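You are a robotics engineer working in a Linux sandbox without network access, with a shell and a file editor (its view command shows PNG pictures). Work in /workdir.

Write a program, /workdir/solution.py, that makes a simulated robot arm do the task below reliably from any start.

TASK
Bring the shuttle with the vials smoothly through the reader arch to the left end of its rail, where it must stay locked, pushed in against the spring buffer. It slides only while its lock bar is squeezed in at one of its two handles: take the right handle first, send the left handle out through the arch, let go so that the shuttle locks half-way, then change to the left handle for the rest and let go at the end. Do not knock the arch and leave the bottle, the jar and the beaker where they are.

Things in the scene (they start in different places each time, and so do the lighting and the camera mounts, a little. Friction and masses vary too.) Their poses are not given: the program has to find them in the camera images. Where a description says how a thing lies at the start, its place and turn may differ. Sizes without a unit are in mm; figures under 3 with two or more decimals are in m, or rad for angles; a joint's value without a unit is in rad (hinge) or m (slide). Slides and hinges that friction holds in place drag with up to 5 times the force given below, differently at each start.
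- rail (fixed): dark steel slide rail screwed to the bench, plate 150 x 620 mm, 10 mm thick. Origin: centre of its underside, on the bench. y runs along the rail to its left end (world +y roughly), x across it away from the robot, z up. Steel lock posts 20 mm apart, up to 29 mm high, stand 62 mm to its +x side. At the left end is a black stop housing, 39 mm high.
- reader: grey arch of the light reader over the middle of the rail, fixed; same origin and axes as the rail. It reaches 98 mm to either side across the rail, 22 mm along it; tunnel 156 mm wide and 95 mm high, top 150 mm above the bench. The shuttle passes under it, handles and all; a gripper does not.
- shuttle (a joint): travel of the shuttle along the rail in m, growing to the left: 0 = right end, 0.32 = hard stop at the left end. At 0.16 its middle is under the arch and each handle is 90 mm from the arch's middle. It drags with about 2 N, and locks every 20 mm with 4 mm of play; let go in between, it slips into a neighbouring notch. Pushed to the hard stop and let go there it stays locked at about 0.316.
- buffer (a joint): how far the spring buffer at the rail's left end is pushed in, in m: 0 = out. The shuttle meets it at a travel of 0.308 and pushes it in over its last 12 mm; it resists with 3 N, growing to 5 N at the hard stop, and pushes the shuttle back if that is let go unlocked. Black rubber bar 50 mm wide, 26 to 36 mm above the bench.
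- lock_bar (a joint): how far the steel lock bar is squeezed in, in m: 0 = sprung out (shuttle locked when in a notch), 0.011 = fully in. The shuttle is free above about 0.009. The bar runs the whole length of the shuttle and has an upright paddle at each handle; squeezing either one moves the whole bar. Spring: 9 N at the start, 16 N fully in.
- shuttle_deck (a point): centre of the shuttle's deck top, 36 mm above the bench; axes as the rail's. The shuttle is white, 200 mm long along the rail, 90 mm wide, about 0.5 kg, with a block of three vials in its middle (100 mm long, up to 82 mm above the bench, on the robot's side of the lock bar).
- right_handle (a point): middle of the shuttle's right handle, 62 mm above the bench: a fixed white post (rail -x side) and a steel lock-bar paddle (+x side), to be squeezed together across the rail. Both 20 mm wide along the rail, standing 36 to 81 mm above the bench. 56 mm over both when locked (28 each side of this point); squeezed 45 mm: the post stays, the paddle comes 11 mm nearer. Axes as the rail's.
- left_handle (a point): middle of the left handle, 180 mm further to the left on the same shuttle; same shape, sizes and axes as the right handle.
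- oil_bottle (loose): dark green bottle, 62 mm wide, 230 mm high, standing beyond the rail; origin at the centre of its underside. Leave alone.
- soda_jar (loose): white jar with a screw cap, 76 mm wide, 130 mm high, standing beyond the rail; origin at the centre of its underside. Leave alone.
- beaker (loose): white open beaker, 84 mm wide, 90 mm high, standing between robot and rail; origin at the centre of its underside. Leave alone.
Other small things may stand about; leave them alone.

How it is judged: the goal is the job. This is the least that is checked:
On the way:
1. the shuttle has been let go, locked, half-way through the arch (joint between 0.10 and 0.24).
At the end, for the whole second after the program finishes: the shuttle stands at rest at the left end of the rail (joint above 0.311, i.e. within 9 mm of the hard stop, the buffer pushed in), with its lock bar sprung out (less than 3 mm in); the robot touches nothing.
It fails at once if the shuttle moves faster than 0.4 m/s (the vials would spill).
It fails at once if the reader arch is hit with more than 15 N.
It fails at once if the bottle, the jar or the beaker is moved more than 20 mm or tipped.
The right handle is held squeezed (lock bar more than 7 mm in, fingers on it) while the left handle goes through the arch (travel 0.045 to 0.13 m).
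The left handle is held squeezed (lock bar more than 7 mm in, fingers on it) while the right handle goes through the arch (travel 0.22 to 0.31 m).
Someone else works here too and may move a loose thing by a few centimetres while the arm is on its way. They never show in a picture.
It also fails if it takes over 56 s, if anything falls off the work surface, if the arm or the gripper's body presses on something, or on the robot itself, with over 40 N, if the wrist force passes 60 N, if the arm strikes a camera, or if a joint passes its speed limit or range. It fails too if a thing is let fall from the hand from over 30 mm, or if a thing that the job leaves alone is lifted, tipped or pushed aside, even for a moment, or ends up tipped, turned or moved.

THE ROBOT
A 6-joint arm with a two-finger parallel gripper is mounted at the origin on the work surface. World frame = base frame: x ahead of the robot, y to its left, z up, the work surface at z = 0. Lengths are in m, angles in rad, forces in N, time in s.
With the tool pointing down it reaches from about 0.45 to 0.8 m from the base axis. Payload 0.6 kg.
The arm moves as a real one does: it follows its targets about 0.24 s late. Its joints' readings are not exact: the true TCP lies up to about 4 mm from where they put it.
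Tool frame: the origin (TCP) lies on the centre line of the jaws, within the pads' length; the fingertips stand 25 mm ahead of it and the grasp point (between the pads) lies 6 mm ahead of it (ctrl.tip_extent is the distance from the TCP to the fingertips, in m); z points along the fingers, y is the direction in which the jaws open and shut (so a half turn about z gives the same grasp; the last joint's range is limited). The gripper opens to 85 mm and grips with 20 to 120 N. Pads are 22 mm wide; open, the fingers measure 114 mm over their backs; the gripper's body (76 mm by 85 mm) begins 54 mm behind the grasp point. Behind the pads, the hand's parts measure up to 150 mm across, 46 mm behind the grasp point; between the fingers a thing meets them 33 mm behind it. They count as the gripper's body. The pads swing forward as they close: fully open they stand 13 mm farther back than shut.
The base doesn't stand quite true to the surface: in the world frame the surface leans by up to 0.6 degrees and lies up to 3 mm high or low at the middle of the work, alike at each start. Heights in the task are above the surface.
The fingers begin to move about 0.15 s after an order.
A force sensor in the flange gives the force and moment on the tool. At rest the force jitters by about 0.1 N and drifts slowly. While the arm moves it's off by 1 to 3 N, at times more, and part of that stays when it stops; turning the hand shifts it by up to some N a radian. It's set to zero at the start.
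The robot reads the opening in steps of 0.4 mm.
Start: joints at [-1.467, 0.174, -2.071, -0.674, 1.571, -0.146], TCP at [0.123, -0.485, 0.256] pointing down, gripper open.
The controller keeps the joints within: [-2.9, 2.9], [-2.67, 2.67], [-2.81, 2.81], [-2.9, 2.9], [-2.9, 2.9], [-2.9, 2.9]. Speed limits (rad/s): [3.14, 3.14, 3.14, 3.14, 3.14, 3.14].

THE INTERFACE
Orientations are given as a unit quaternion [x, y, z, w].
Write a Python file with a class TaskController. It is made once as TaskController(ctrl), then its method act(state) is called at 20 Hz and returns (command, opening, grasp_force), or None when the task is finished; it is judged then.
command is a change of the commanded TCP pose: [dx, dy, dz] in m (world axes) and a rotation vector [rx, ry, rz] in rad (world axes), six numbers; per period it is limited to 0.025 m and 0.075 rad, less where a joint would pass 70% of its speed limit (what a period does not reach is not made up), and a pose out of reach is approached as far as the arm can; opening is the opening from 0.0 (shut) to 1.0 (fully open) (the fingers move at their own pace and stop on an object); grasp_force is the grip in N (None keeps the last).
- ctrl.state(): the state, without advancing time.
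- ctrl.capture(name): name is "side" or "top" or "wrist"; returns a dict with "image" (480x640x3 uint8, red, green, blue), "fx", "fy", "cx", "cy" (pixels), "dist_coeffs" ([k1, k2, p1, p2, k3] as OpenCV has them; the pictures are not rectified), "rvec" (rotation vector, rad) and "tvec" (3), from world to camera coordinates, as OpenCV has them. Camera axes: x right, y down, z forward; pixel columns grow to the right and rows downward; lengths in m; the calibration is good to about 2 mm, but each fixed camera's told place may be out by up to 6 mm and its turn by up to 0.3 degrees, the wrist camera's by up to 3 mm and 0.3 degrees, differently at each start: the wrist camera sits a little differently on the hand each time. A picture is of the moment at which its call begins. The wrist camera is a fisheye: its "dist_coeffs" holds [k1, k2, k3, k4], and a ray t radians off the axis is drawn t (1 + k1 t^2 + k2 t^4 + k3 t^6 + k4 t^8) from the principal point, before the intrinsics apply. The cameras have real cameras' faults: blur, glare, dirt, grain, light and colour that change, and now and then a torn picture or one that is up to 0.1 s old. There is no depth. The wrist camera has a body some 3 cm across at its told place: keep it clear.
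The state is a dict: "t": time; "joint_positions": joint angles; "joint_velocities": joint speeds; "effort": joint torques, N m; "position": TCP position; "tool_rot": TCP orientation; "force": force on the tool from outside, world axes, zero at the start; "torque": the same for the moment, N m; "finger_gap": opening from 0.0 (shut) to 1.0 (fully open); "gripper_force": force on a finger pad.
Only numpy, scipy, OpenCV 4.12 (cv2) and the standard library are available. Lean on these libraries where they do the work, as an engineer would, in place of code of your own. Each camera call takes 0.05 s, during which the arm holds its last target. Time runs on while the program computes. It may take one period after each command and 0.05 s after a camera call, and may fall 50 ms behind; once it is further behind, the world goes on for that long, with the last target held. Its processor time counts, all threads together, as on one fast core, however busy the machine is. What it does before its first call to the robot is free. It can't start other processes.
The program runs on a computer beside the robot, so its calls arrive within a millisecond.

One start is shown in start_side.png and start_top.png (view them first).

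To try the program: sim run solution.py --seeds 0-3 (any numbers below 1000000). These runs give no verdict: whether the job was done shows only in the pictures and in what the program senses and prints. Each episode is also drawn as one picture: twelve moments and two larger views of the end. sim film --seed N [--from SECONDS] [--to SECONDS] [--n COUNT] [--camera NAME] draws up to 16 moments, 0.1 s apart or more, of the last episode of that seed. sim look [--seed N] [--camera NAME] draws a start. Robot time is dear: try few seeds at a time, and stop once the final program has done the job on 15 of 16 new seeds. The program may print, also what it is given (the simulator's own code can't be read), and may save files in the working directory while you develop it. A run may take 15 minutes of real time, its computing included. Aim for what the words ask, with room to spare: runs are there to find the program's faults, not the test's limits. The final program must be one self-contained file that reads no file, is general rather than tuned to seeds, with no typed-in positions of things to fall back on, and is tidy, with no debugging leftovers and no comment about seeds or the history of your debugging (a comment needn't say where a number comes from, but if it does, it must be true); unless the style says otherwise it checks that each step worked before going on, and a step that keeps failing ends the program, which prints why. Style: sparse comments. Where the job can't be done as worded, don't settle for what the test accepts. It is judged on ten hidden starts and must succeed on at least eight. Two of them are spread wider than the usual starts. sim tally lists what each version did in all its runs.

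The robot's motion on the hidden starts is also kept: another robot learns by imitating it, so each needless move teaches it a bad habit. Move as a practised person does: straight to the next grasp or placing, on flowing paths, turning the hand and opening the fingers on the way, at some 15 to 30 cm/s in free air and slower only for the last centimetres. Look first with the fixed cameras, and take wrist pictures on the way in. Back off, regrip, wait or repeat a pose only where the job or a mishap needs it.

View /workdir/start_side.png

View /workdir/start_top.png

```bash
cd /workdir; ls -la; sim --help; sim run --help; sim look --help; sim film --help; nproc; python3 -V
```

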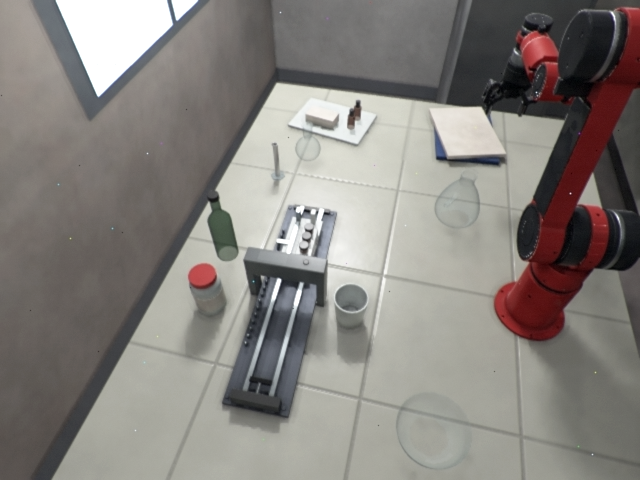

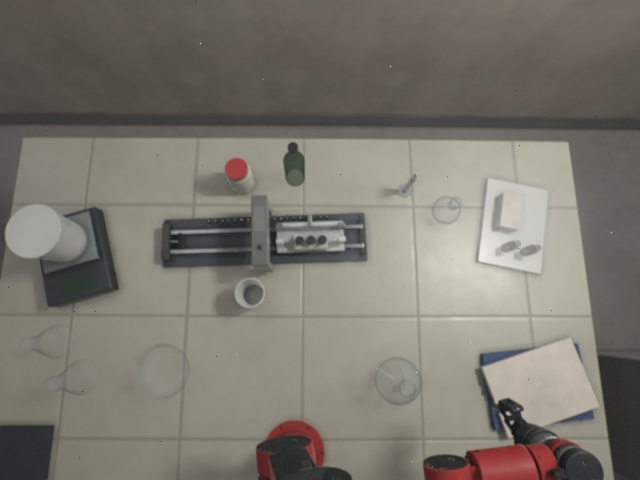

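```text
total 668
drwxr-xr-x  3 agent agent   4096 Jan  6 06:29 .
drwxr-xr-x 23 root  root    4096 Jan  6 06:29 ..
drwxr-xr-x  2 agent agent   4096 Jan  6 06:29 pics
-rw-r--r--  1 agent agent 357916 Jan  1  1970 start_side.png
-rw-r--r--  1 agent agent 310546 Jan  1  1970 start_top.png
usage: sim [-h] {run,look,film,tally} ...

positional arguments:
  {run,look,film,tally}

options:
  -h, --help            show this help message and exit
usage: sim run [-h] [--seeds SEEDS] [--film] program

positional arguments:
  program

options:
  -h, --help     show this help message and exit
  --seeds SEEDS
  --film
usage: sim look [-h] [--seed SEED] [--camera CAMERA]

options:
  -h, --help       show this help message and exit
  --seed SEED
  --camera CAMERA
usage: sim film [-h] [--seed SEED] [--from START] [--to STOP] [--n N]
                [--camera CAMERA]

options:
  -h, --help       show this help message and exit
  --seed SEED
  --from START
  --to STOP
  --n N
  --camera CAMERA
4
Python 3.13.15
```

```bash
cd /workdir; for s in 1 2 3; do for c in top side; do sim look --seed $s --camera $c; done; done; sim look --seed 1 --camera wrist; ls pics; python3 -c "import cv2,scipy,matplotlib;print(cv2.__version__)"; sim tally
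```

```text
picture: /workdir/pics/look_1.png
picture: /workdir/pics/look_2.png
picture: /workdir/pics/look_3.png
picture: /workdir/pics/look_4.png
picture: /workdir/pics/look_5.png
picture: /workdir/pics/look_6.png
picture: /workdir/pics/look_7.png
look_1.png
look_2.png
look_3.png
look_4.png
look_5.png
look_6.png
look_7.png
no runs yet
Traceback (most recent call last):
  File "<string>", line 1, in <module>
    import cv2,scipy,matplotlib;print(cv2.__version__)
    ^^^^^^^^^^^^^^^^^^^^^^^^^^^
ModuleNotFoundError: No module named 'matplotlib'
```

```bash
cd /workdir; python3 -c "
import cv2,numpy as np
I=[cv2.imread(f'pics/look_{i}.png') for i in range(1,8)]
print([i.shape for i in I])
cv2.imwrite('m.png',np.vstack([np.hstack(I[0:2]),np.hstack(I[2:4]),np.hstack(I[4:6])]))
"
```

View /workdir/m.png

View /workdir/pics/look_7.png

```text
[(480, 640, 3), (480, 640, 3), (480, 640, 3), (480, 640, 3), (480, 640, 3), (480, 640, 3), (480, 640, 3)]
```

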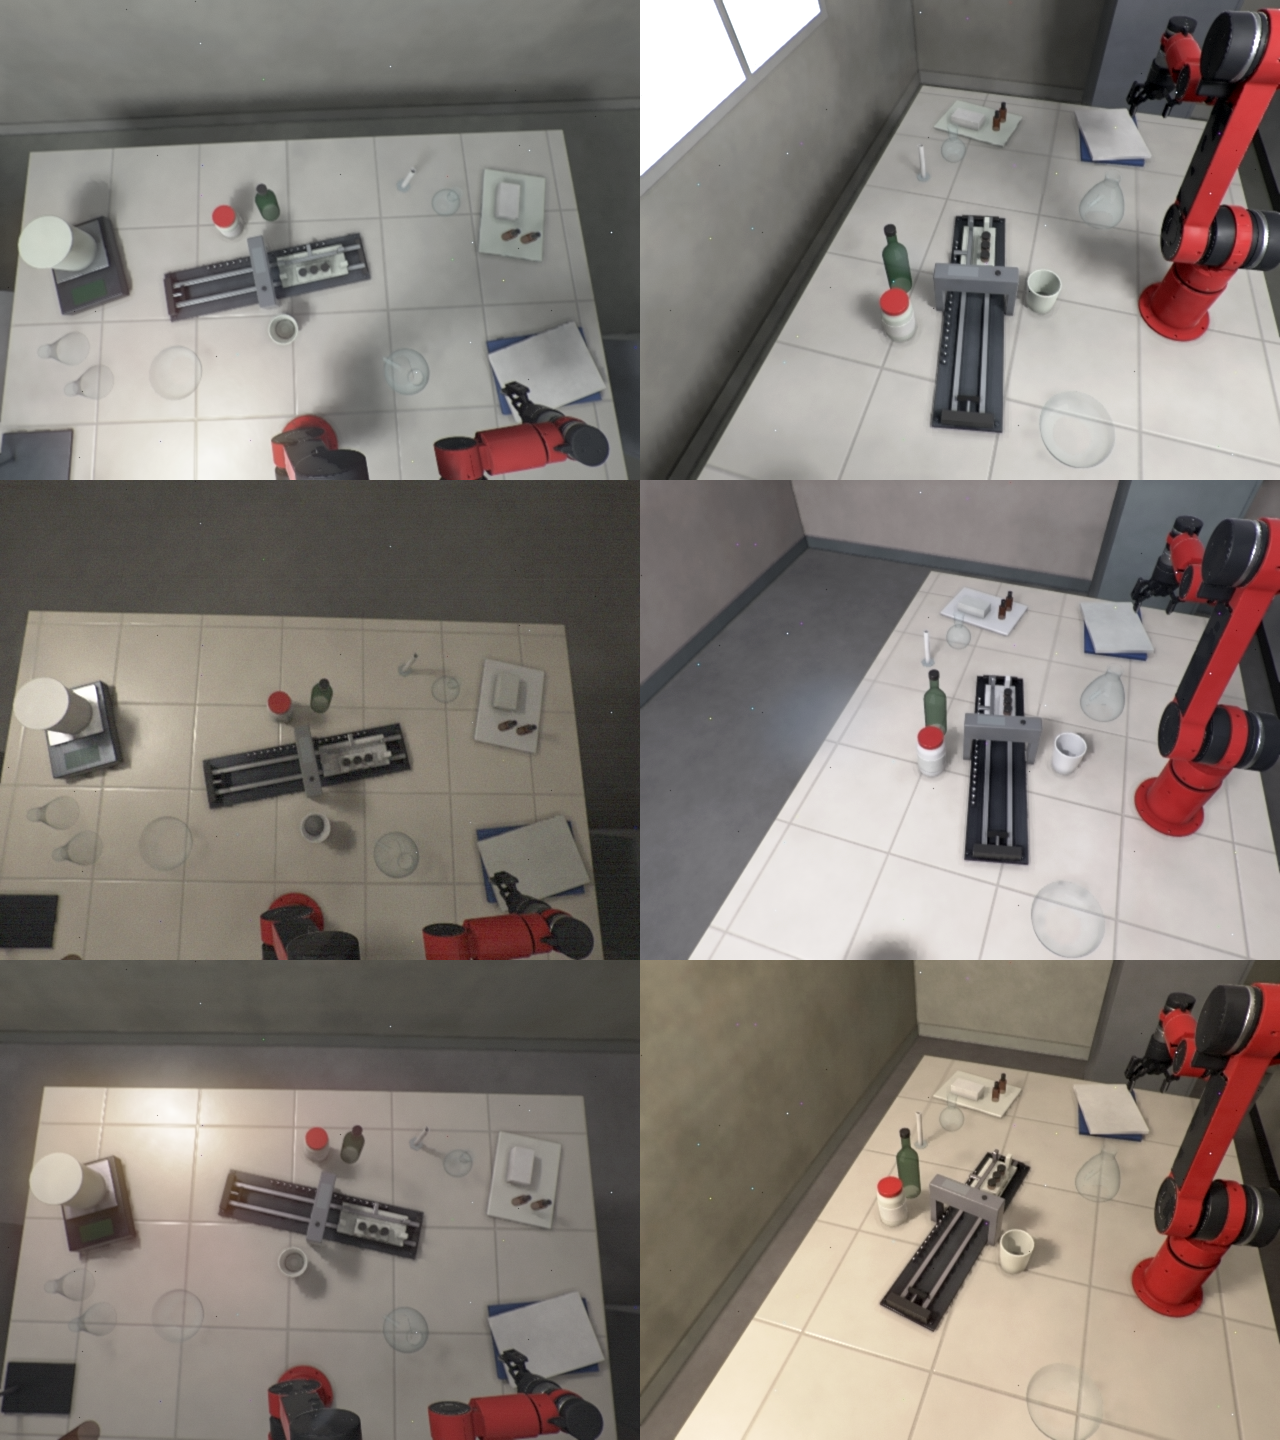

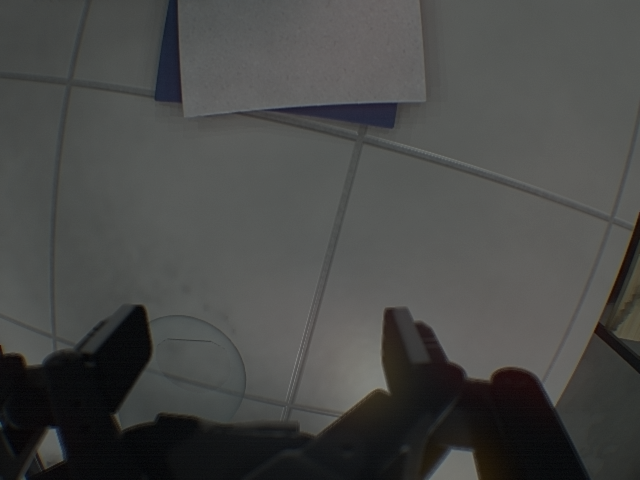

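```bash
cd /workdir; mkdir -p d; cat > probe0.py <<'E'
import numpy as np, pickle, time, os
class TaskController:
    def __init__(s, ctrl):
        s.c=ctrl
    def act(s, st):
        d={'st':st,'tip':s.c.tip_extent}
        for n in ['top','side','wrist']: d[n]=s.c.capture(n)
        d['top2']=s.c.capture('top')
        k=len([f for f in os.listdir('d') if f.startswith('p0_')])
        pickle.dump(d,open(f'd/p0_{k}_{os.getpid()}.pkl','wb'))
        print(st, s.c.tip_extent, [a for a in dir(s.c) if a[0]!='_'])
        for n in ['top','side','wrist']: print(n,{k:v for k,v in d[n].items() if k!='image'})
        return None
E
sim run probe0.py --seeds 0-3; ls d pics
```

```text
seed 0: ran (1.5 s)
  peaks (forces smoothed over 0.04 s; joint_speed as a share of its limit): {'wrist_N': 0.02, 'joint_speed': 0.0}
  printed:
    {'t': 0.0, 'joint_positions': array([-1.46726549,  0.17967847, -2.07089057, -0.66859464,  1.57079722,
           -0.14620302]), 'joint_velocities': array([ 0.00128311, -0.000535  , -0.00042069,  0.00024317, -0.00041407,
           -0.00012296]), 'effort': array([-7.49564620e-02, -2.22954383e+01,  1.74211835e+01, -4.60579061e+00,
            3.83961315e-04,  2.13093202e-03]), 'position': array([ 0.12299421, -0.48328389,  0.25223914]), 'tool_rot': array([ 0.78937789, -0.61388216, -0.00386831, -0.00403401]), 'force': array([0., 0., 0.]), 'torque': array([-5.07420205e-05, -7.13956440e-04,  4.31879676e-04]), 'gripper_force': 0.0, 'finger_gap': 1.0018969555035129} 0.025 ['IKError', 'capture', 'state', 'tip_extent']
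    top {'fx': 393.66, 'fy': 392.64, 'cx': 311.07, 'cy': 241.75, 'dist_coeffs': array([-0.05142,  0.05377, -0.00019,  0.00067, -0.01749]), 'rvec': array([ 2.11004943, -2.12651584,  0.20014375]), 'tvec': array([-0.03658205,  0.5851615 ,  1.09710628])}
    side {'fx': 430.63, 'fy': 430.56, 'cx': 314.25, 'cy': 244.6, 'dist_coeffs': array([-0.04981,  0.05189, -0.00034,  0.00079, -0.01515]), 'rvec': array([ 0.42098803, -2.8421959 ,  1.03191394]), 'tvec': array([0.54658143, 0.20241485, 1.06545035])}
    wrist {'fx': 419.3, 'fy': 419.0, 'cx': 319.5, 'cy': 239.5, 'dist_coeffs': array([-0.012,  0.   ,  0.   ,  0.   ]), 'rvec': array([-0.38216984,  3.05313252,  0.44354098]), 'tvec': array([-0.01762311,  0.4411818 ,  0.51497966])}
seed 1: ran (1.5 s)
  peaks (forces smoothed over 0.04 s; joint_speed as a share of its limit): {'wrist_N': 0.02, 'joint_speed': 0.0}
  printed:
    {'t': 0.0, 'joint_positions': array([-1.46726406,  0.17967978, -2.07089255, -0.66859606,  1.57079762,
           -0.14619926]), 'joint_velocities': array([ 6.21221098e-04, -6.84090473e-05, -2.79521293e-04,  6.01689213e-04,
            1.42777046e-03,  7.12198910e-04]), 'effort': array([-7.37421767e-02, -2.23027811e+01,  1.74239549e+01, -4.60495903e+00,
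            6.57168894e-03,  5.10559889e-03]), 'position': array([ 0.12299493, -0.48328318,  0.25223794]), 'tool_rot': array([ 0.78937717, -0.61388308, -0.00386882, -0.00403481]), 'force': array([0., 0., 0.]), 'torque': array([0.00827516, 0.00551646, 0.00311817]), 'gripper_force': 0.0, 'finger_gap': 1.0018969555035129} 0.025 ['IKError', 'capture', 'state', 'tip_extent']
    top {'fx': 393.66, 'fy': 392.64, 'cx': 311.07, 'cy': 241.75, 'dist_coeffs': array([-0.05142,  0.05377, -0.00019,  0.00067, -0.01749]), 'rvec': array([ 2.06411752, -2.15599132,  0.20011449]), 'tvec': array([-8.76695262e-04,  5.81505875e-01,  1.11650892e+00])}
    side {'fx': 430.63, 'fy': 430.56, 'cx': 314.25, 'cy': 244.6, 'dist_coeffs': array([-0.04981,  0.05189, -0.00034,  0.00079, -0.01515]), 'rvec': array([ 0.35355025, -2.84417866,  1.01678849]), 'tvec': array([0.55530068, 0.16923121, 1.08822295])}
    wrist {'fx': 419.3, 'fy': 419.0, 'cx': 319.5, 'cy': 239.5, 'dist_coeffs': array([-0.012,  0.   ,  0.   ,  0.   ]), 'rvec': array([-0.38216984,  3.05313252,  0.44354098]), 'tvec': array([-0.01762089,  0.44118218,  0.51497908])}
seed 2: ran (1.6 s, 0.1 s of it while the program computed)
  peaks (forces smoothed over 0.04 s; joint_speed as a share of its limit): {'wrist_N': 0.02, 'joint_speed': 0.0}
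  printed:
    {'t': 0.0, 'joint_positions': array([-1.46726215,  0.17967982, -2.07089163, -0.66859477,  1.57079607,
           -0.14619812]), 'joint_velocities': array([ 0.00050186, -0.000666  ,  0.00114649,  0.00098687,  0.00096399,
           -0.00082675]), 'effort': array([-7.49363461e-02, -2.23077170e+01,  1.74209646e+01, -4.60590223e+00,
            8.92056762e-04, -4.14245124e-03]), 'position': array([ 0.12299554, -0.48328307,  0.25223804]), 'tool_rot': array([ 0.78937741, -0.61388277, -0.00386953, -0.00403442]), 'force': array([0., 0., 0.]), 'torque': array([-0.00012703,  0.0012022 ,  0.00090657]), 'gripper_force': 0.0, 'finger_gap': 1.0018969555035129} 0.025 ['IKError', 'capture', 'state', 'tip_extent']
    top {'fx': 393.66, 'fy': 392.64, 'cx': 311.07, 'cy': 241.75, 'dist_coeffs': array([-0.05142,  0.05377, -0.00019,  0.00067, -0.01749]), 'rvec': array([ 2.14445748, -2.10954632,  0.23039995]), 'tvec': array([-0.0487524 ,  0.58726633,  1.12152508])}
    side {'fx': 430.63, 'fy': 430.56, 'cx': 314.25, 'cy': 244.6, 'dist_coeffs': array([-0.04981,  0.05189, -0.00034,  0.00079, -0.01515]), 'rvec': array([ 0.41689755, -2.83285097,  1.02248363]), 'tvec': array([0.56122593, 0.20604915, 1.09919844])}
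    wrist {'fx': 419.3, 'fy': 419.0, 'cx': 319.5, 'cy': 239.5, 'dist_coeffs': array([-0.012,  0.   ,  0.   ,  0.   ]), 'rvec': array([-0.38217568,  3.05313756,  0.44350619]), 'tvec': array([-0.01761828,  0.4411963 ,  0.51498023])}
seed 3: ran (1.58 s, 0.08 s of it while the program computed)
  peaks (forces smoothed over 0.04 s; joint_speed as a share of its limit): {'wrist_N': 0.02, 'joint_speed': 0.0}
  printed:
    {'t': 0.0, 'joint_positions': array([-1.46726353,  0.17967957, -2.07089305, -0.66859494,  1.57079953,
           -0.14620001]), 'joint_velocities': array([ 0.00034423,  0.0002411 ,  0.00064257,  0.0011774 ,  0.00019494,
           -0.00060198]), 'effort': array([-7.96229933e-02, -2.23160098e+01,  1.74197031e+01, -4.59962008e+00,
            3.53443011e-03, -9.11906155e-04]), 'position': array([ 0.12299554, -0.48328266,  0.25223759]), 'tool_rot': array([ 0.78937756, -0.61388258, -0.00386862, -0.00403598]), 'force': array([0., 0., 0.]), 'torque': array([-0.00651457,  0.00102036,  0.00496622]), 'gripper_force': 0.0, 'finger_gap': 1.0018969555035129} 0.025 ['IKError', 'capture', 'state', 'tip_extent']
    top {'fx': 393.66, 'fy': 392.64, 'cx': 311.07, 'cy': 241.75, 'dist_coeffs': array([-0.05142,  0.05377, -0.00019,  0.00067, -0.01749]), 'rvec': array([ 2.151185  , -2.10428858,  0.16112585]), 'tvec': array([-0.02725497,  0.56620974,  1.13845959])}
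    side {'fx': 430.63, 'fy': 430.56, 'cx': 314.25, 'cy': 244.6, 'dist_coeffs': array([-0.04981,  0.05189, -0.00034,  0.00079, -0.01515]), 'rvec': array([ 0.39984186, -2.82311282,  1.0727475 ]), 'tvec': array([0.53403328, 0.20747167, 1.07947148])}
    wrist {'fx': 419.3, 'fy': 419.0, 'cx': 319.5, 'cy': 239.5, 'dist_coeffs': array([-0.012,  0.   ,  0.   ,  0.   ]), 'rvec': array([-0.38217943,  3.05313391,  0.44353572]), 'tvec': array([-0.01762037,  0.44118473,  0.51497994])}
4 run
d:
p0_0_1335.pkl
p0_1_1336.pkl
p0_2_1332.pkl
p0_3_1334.pkl

pics:
look_1.png
look_2.png
look_3.png
look_4.png
look_5.png
look_6.png
look_7.png
```

```bash
cd /workdir; cat > a.py <<'E'
import numpy as np,pickle,glob,cv2
from scipy.spatial.transform import Rotation as R
np.set_printoptions(precision=4,suppress=True)
o=[]
for f in sorted(glob.glob('d/p0_*')):
    d=pickle.load(open(f,'rb'))
    st=d['st'];Rt=R.from_quat(st['tool_rot']).as_matrix()
    for n in ['top','side','wrist']:
        c=d[n];Rc=R.from_rotvec(c['rvec']).as_matrix();p=-Rc.T@c['tvec'];print(n,p)
    print(Rt); print('cam in tool',Rt.T@(p-st['position']));print(Rt.T@Rc.T)
    c=d['top'];K=np.array([[c['fx'],0,c['cx']],[0,c['fy'],c['cy']],[0,0,1]])
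    X,Y=np.meshgrid(np.arange(.85,.35,-.0008),np.arange(.5,-.5,-.0008),indexing='ij')
    uv=cv2.projectPoints(np.stack([X,Y,X*0+.01],-1).reshape(-1,3),c['rvec'],c['tvec'],K,c['dist_coeffs'])[0].reshape(*X.shape,2).astype('f4')
    o.append(cv2.remap(c['image'],uv,None,cv2.INTER_CUBIC)[...,::-1])
cv2.imwrite('m.png',np.vstack(o[:3]))
E
python3 a.py
```

View /workdir/m.png

```text
top [ 0.3578 -0.0179  1.2152]
side [0.3783 0.6821 0.9784]
wrist [ 0.122  -0.5564  0.3683]
[[ 0.2463 -0.9692 -0.0012]
 [-0.9691 -0.2463  0.0111]
 [-0.0111 -0.0016 -0.9999]]
cam in tool [ 0.0694  0.0188 -0.1169]
[[-0.0002 -0.9619 -0.2736]
 [ 1.      0.0002 -0.0012]
 [ 0.0012 -0.2736  0.9619]]
top [ 0.3709 -0.0347  1.216 ]
side [0.362  0.6879 0.943 ]
wrist [ 0.122  -0.5564  0.3683]
[[ 0.2463 -0.9692 -0.0012]
 [-0.9691 -0.2463  0.0111]
 [-0.0111 -0.0016 -0.9999]]
cam in tool [ 0.0694  0.0188 -0.1169]
[[-0.0002 -0.9619 -0.2736]
 [ 1.      0.0002 -0.0012]
 [ 0.0012 -0.2736  0.9618]]
top [ 0.3464 -0.0348  1.2098]
side [0.3821 0.6783 0.9566]
wrist [ 0.122  -0.5564  0.3683]
[[ 0.2463 -0.9692 -0.0012]
 [-0.9691 -0.2463  0.0111]
 [-0.0111 -0.0016 -0.9999]]
cam in tool [ 0.0694  0.0188 -0.1169]
[[-0.0002 -0.9618 -0.2736]
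 [ 1.      0.0002 -0.0012]
 [ 0.0012 -0.2736  0.9618]]
top [ 0.3639 -0.0452  1.1887]
side [0.3825 0.6641 0.9421]
wrist [ 0.122  -0.5564  0.3683]
[[ 0.2463 -0.9692 -0.0012]
 [-0.9691 -0.2463  0.0111]
 [-0.0111 -0.0016 -0.9999]]
cam in tool [ 0.0694  0.0188 -0.1169]
[[-0.0002 -0.9618 -0.2736]
 [ 1.      0.0002 -0.0012]
 [ 0.0012 -0.2736  0.9618]]
```

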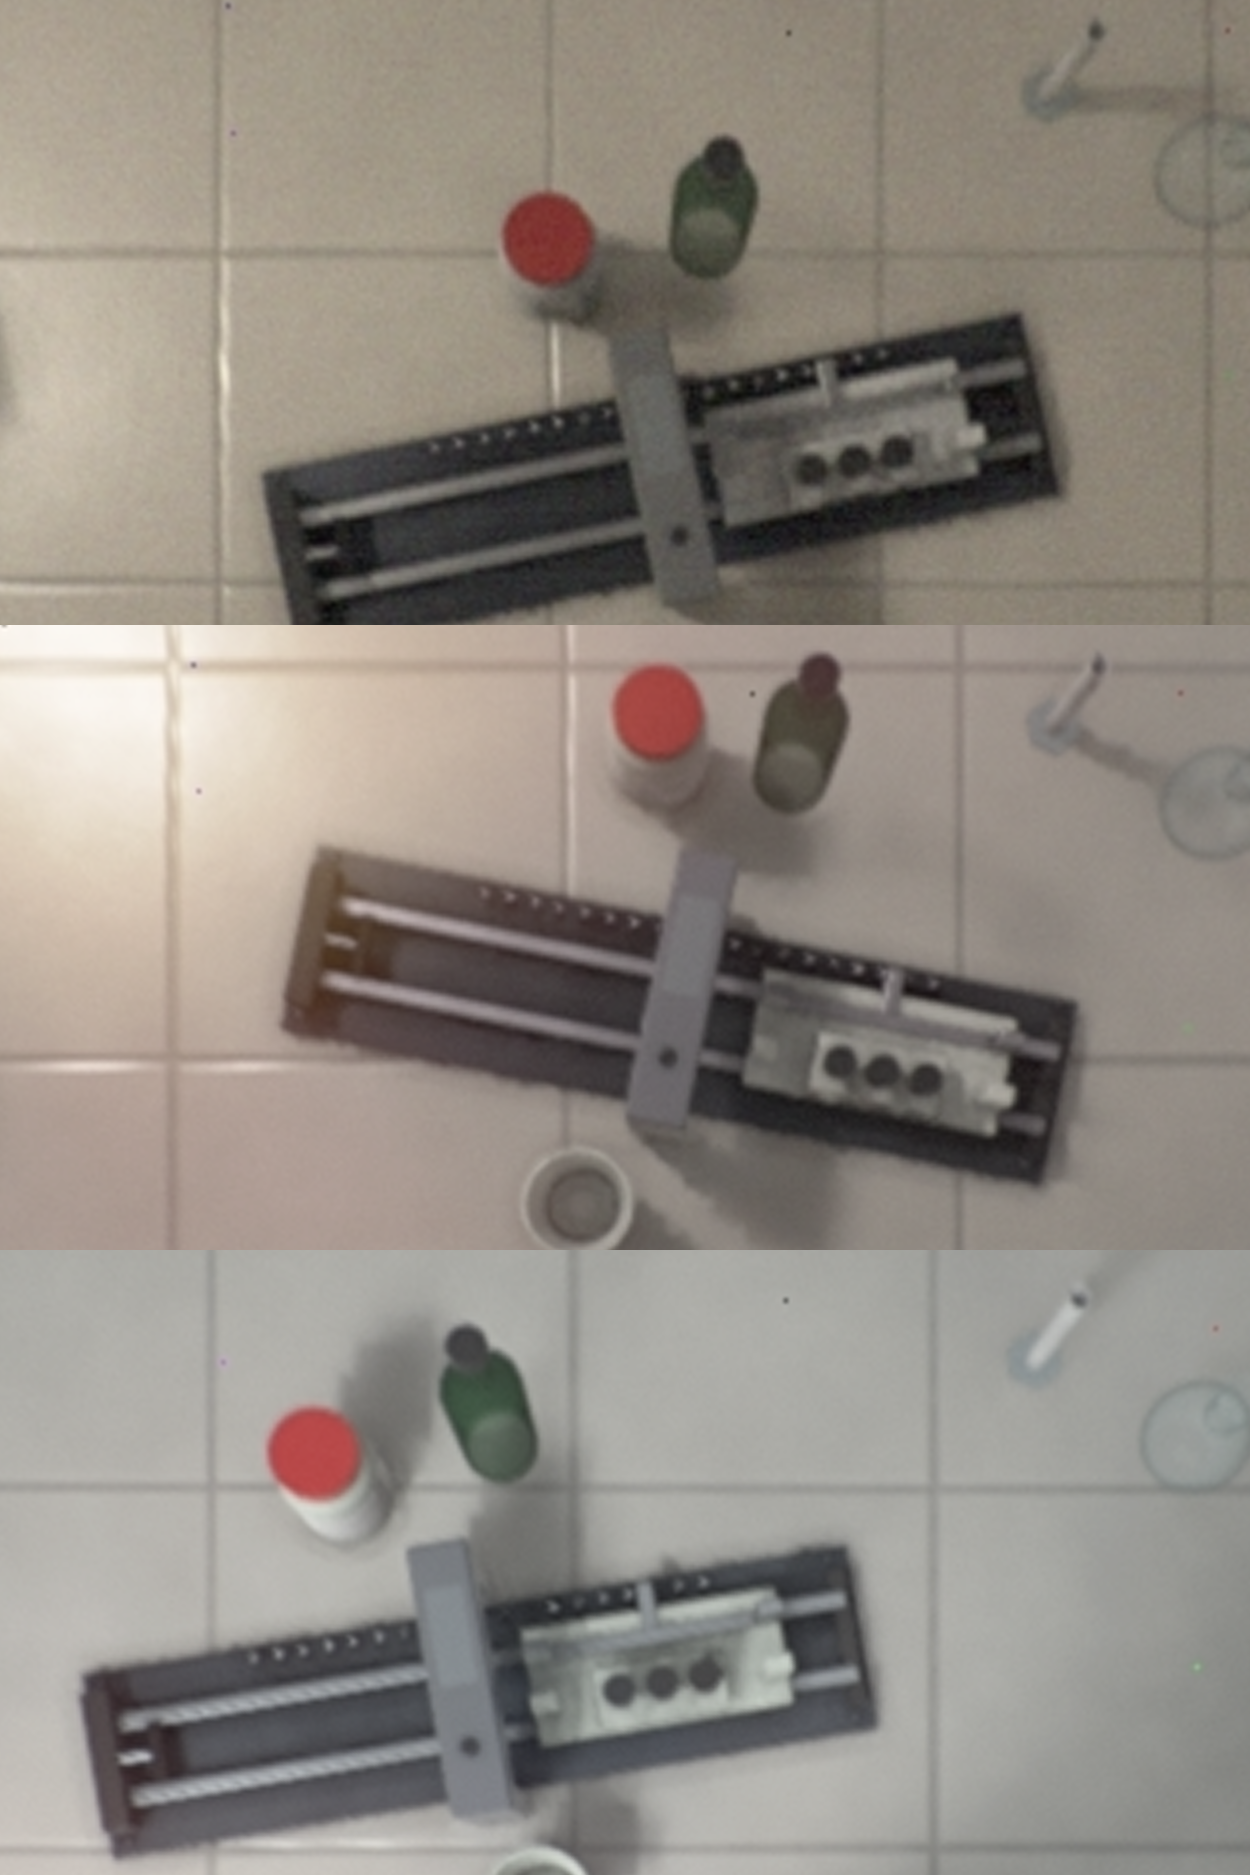

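```bash
cd /workdir; cat > common.py <<'E'
import numpy as np, cv2
from scipy.spatial.transform import Rotation as Rot
def project(c,P):
    K=np.array([[c['fx'],0,c['cx']],[0,c['fy'],c['cy']],[0,0,1]])
    P=np.ascontiguousarray(P,float).reshape(-1,1,3)
    f=cv2.fisheye.projectPoints if len(c['dist_coeffs'])==4 else cv2.projectPoints
    return f(P,np.array(c['rvec']),np.array(c['tvec']),K,np.array(c['dist_coeffs']))[0].reshape(-1,2)
def coarse(c):
    step=.005
    xs=np.arange(.15,.95,step);ys=np.arange(-.7,.7,step)
    X,Y=np.meshgrid(xs,ys,indexing='ij')
    uv=project(c,np.stack([X,Y,X*0+.01],-1)).reshape(*X.shape,2).astype('f4')
    g=cv2.GaussianBlur(cv2.cvtColor(c['image'],cv2.COLOR_RGB2GRAY),(0,0),1)
    g=np.log(cv2.remap(g,uv,None,cv2.INTER_LINEAR,borderMode=cv2.BORDER_REPLICATE).astype('f4')+10)
    U,V=np.meshgrid(np.arange(-55,56)*step,np.arange(-70,71)*step,indexing='ij')
    best=(-1,)
    for a in np.radians(np.arange(-32,33,2)):
        x=U*np.cos(a)+V*np.sin(a);y=-U*np.sin(a)+V*np.cos(a)
        d=np.maximum(abs(x)-.075,abs(y)-.31);ok=abs(y)>.05
        i=(d<0)&(d>-.02)&ok;o=(d>0)&(d<.02)&ok
        r=cv2.filter2D(g,-1,(o/o.sum()-i/i.sum()).astype('f4'))
        _,m,_,(j,k)=cv2.minMaxLoc(r)
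        if m>best[0]:best=(m,xs[k],ys[j],a)
    return best
E
cat > probe1.py <<'E'
import pickle,os
E
cat common.py >> probe1.py; cat >> probe1.py <<'E'
class TaskController:
    def __init__(s,c):
        s.c=c;s.g=s.run();s.log=[];s.pics=[]
    def act(s,st):
        s.st=st;s.log.append(st)
        r=next(s.g,None)
        if r is None: pickle.dump((s.log,s.pics,s.rail),open(f'd/p1_{os.getpid()}.pkl','wb'))
        return r
    def cap(s,n):
        st=s.c.state();p=s.c.capture(n);p['st']=st;p['name']=n;s.pics.append(p);return p
    def move(s,p,R,T):
        p0,R0=s.p,s.R;n=int(T*20);w=(R*R0.inv()).as_rotvec()
        for i in range(1,n+1):
            u=i/n;u=u**3*(10-15*u+6*u*u)
            pn=p0+(p-p0)*u;Rn=Rot.from_rotvec(w*u)*R0
            d=np.r_[pn-s.p,(Rn*s.R.inv()).as_rotvec()];s.p,s.R=pn,Rn
            s.st['cmd']=pn
            yield d,1.0,30
        for i in range(14): yield np.zeros(6),1.0,30
        print(s.st['t'],p,s.st['position']-p,(Rot.from_quat(s.st['tool_rot'])*R.inv()).as_rotvec(),s.st['joint_positions'],s.st['force'])
        s.cap('wrist')
    def run(s):
        s.p=s.st['position'].copy();s.R=Rot.from_quat(s.st['tool_rot'])
        s.rail=m,x,y,a=coarse(s.cap('top'));s.cap('side');print(s.rail)
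        Rr=Rot.from_rotvec([0,0,a]);o=np.array([x,y,0])
        D=Rot.from_matrix([[0,-1,0],[-1,0,0],[0,0,-1]])
        def at(x,y,z,t,T): return s.move(o+Rr.apply([x,y,z]),Rr*Rot.from_rotvec([t,0,0])*D,T)
        yield from at(0,-.28,.25,0,2.5)
        yield from at(0,-.25,.18,0,1)
        yield from at(0,-.25,.13,0,1)
        yield from at(0,-.14,.21,0,1.2)
        yield from at(0,0,.21,0,1.2)
        s.cap('top');s.cap('side')
        yield from at(0,.09,.21,-.15,1.2)
        yield from at(0,.11,.14,-.15,1.2)
        yield from at(0,.25,.14,-.15,1.2)
E
sim run probe1.py --seeds 1-2; ls d
```

```text
seed 1: ran (18.25 s, 0.25 s of it while the program computed)
  peaks (forces smoothed over 0.04 s; joint_speed as a share of its limit): {'wrist_N': 0.62, 'joint_speed': 0.28}
  printed:
    (0.565761387348175, np.float64(0.4900000000000003), np.float64(0.11500000000000077), np.float64(0.17453292519943295))
    3.55 [ 0.53862149 -0.16074617  0.25      ] [ 6.07689227e-05 -1.39467556e-03  4.05916219e-03] [-0.01118018 -0.00032133 -0.00017773] [-0.4176562   0.33107389 -1.86638277 -0.63148821  1.56070712  0.97786051] [-0.20646536  0.37430614  0.13800866]
    5.3 [ 0.53341204 -0.13120194  0.18      ] [ 0.00018388 -0.00139152  0.00420607] [-1.12865816e-02 -5.82061856e-04 -9.62390514e-05] [-0.37167883  0.44731808 -2.01048094 -0.89164373  1.56049161  1.02375684] [0.10650326 0.02931295 0.74775877]
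    7.05 [ 0.53341204 -0.13120194  0.13      ] [ 0.00017195 -0.00133835  0.00416968] [-1.12653396e-02 -5.27551751e-04 -2.47369817e-05] [-0.37159584  0.57677912 -2.05101618 -1.06158102  1.56049139  1.02376863] [0.53886298 0.19457227 0.2677236 ]
    9.0 [ 0.51431074 -0.02287309  0.21      ] [ 5.66981758e-05 -1.43545988e-03  3.90363791e-03] [-1.11680566e-02 -3.08953990e-05 -2.25167251e-04] [-0.18380467  0.30303457 -2.09398839 -0.82829706  1.55982181  1.21177248] [-0.25034314 -0.06812733  0.05121682]
    10.95 [0.49  0.115 0.21 ] [ 0.00013813 -0.00147785  0.00409751] [-0.01121752 -0.00043695 -0.00028946] [ 0.08788587  0.27609762 -2.1312747  -0.83602503  1.55958383  1.48354177] [0.38947682 0.03651892 0.1734716 ]
    13.0 [0.47437166 0.2036327  0.21      ] [ 0.00015186 -0.00143905  0.00405292] [-0.01115182 -0.00034326 -0.00048849] [ 0.32605284  0.31717038 -2.054866   -0.77506862  1.41186863  1.72386891] [-0.18395251  0.22793574  0.91885863]
    14.95 [0.4708987  0.22332885 0.14      ] [ 0.00017931 -0.00132315  0.00416655] [-0.0111121  -0.00056513 -0.00030626] [ 0.36396916  0.50556976 -2.10891152 -1.01170915  1.41292825  1.76206512] [-0.26280471  0.62458854  0.66511245]
    16.9 [0.44658796 0.36120194 0.14      ] [ 0.00017249 -0.00147269  0.00404231] [-0.01121749 -0.0003177  -0.00050883] [ 0.60413278  0.59184906 -1.87633909 -0.82825509  1.42515748  2.00492767] [-0.15806614  0.22244506  0.55673112]
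seed 2: ran (18.46 s, 0.46 s of it while the program computed)
  peaks (forces smoothed over 0.04 s; joint_speed as a share of its limit): {'wrist_N': 0.61, 'joint_speed': 0.21}
  printed:
    (0.7377352118492126, np.float64(0.4650000000000003), np.float64(-0.02999999999999936), np.float64(0.20943951023931956))
    3.7583 [ 0.52321527 -0.30388133  0.25      ] [ 5.47669412e-05 -1.37380269e-03  4.05925534e-03] [-0.01115986 -0.00071137 -0.00015558] [-0.64494703  0.4340284  -1.70776496 -0.57827384  1.56230528  0.71563441] [-0.07762448 -0.58768324  0.34247419]
    5.5083 [ 0.51697792 -0.2745369   0.18      ] [ 0.00016822 -0.00140151  0.00420612] [-1.13214251e-02 -9.35336265e-04 -8.82577240e-05] [-0.61084704  0.51971309 -1.87713271 -0.833309    1.56205847  0.74966626] [-0.34976394 -0.36369146  0.55209089]
    7.2583 [ 0.51697792 -0.2745369   0.13      ] [ 0.00016282 -0.00134905  0.00417082] [-1.12831349e-02 -8.87125187e-04 -2.68337843e-05] [-0.61077975  0.63608598 -1.91520475 -0.98769215  1.56206192  0.74967241] [-0.06514198 -0.24599175  0.39535351]
    9.2083 [ 0.49410764 -0.16694066  0.21      ] [ 7.67480772e-05 -1.41806450e-03  3.93757695e-03] [-0.01109809 -0.00053087 -0.00019854] [-0.46356607  0.31877115 -2.07288362 -0.82629491  1.56110637  0.89706288] [ 0.36323253 -0.76105133 -0.3609856 ]
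    11.1583 [ 0.465 -0.03   0.21 ] [ 0.00013397 -0.00147061  0.00405122] [-0.01123247 -0.00070098 -0.00027141] [-0.21859408  0.19207082 -2.25665104 -0.88104433  1.55998276  1.14211724] [ 0.275917   -0.74460954  0.01762638]
    13.2083 [0.44628795 0.05803328 0.21      ] [ 0.00014432 -0.00142959  0.00407651] [-0.01112618 -0.00078933 -0.00049272] [ 0.03812964  0.1739872  -2.32326785 -0.95255069  1.41185102  1.39688538] [-0.10899135 -0.70217246  0.126277  ]
    15.1583 [0.44212971 0.07759624 0.14      ] [ 0.00018989 -0.00133426  0.00416903] [-0.01114059 -0.00100155 -0.00030744] [ 0.08299376  0.41796258 -2.40619039 -1.27247381  1.41081372  1.44212509] [-0.20640737  0.18512202  0.3925374 ]
    17.1083 [0.41302208 0.2145369  0.14      ] [ 0.00015218 -0.00146885  0.0040419 ] [-0.01121598 -0.00072656 -0.0005302 ] [ 0.39060062  0.41724306 -2.30739634 -1.12289154  1.41264127  1.75391881] [-0.08194616 -0.68916129 -0.21788527]
seed 1 drawn, picture: /workdir/pics/film_6_1.png
seed 2 drawn, picture: /workdir/pics/film_6_2.png
2 run
p0_0_1335.pkl
p0_1_1336.pkl
p0_2_1332.pkl
p0_3_1334.pkl
p1_2217.pkl
p1_2218.pkl
```

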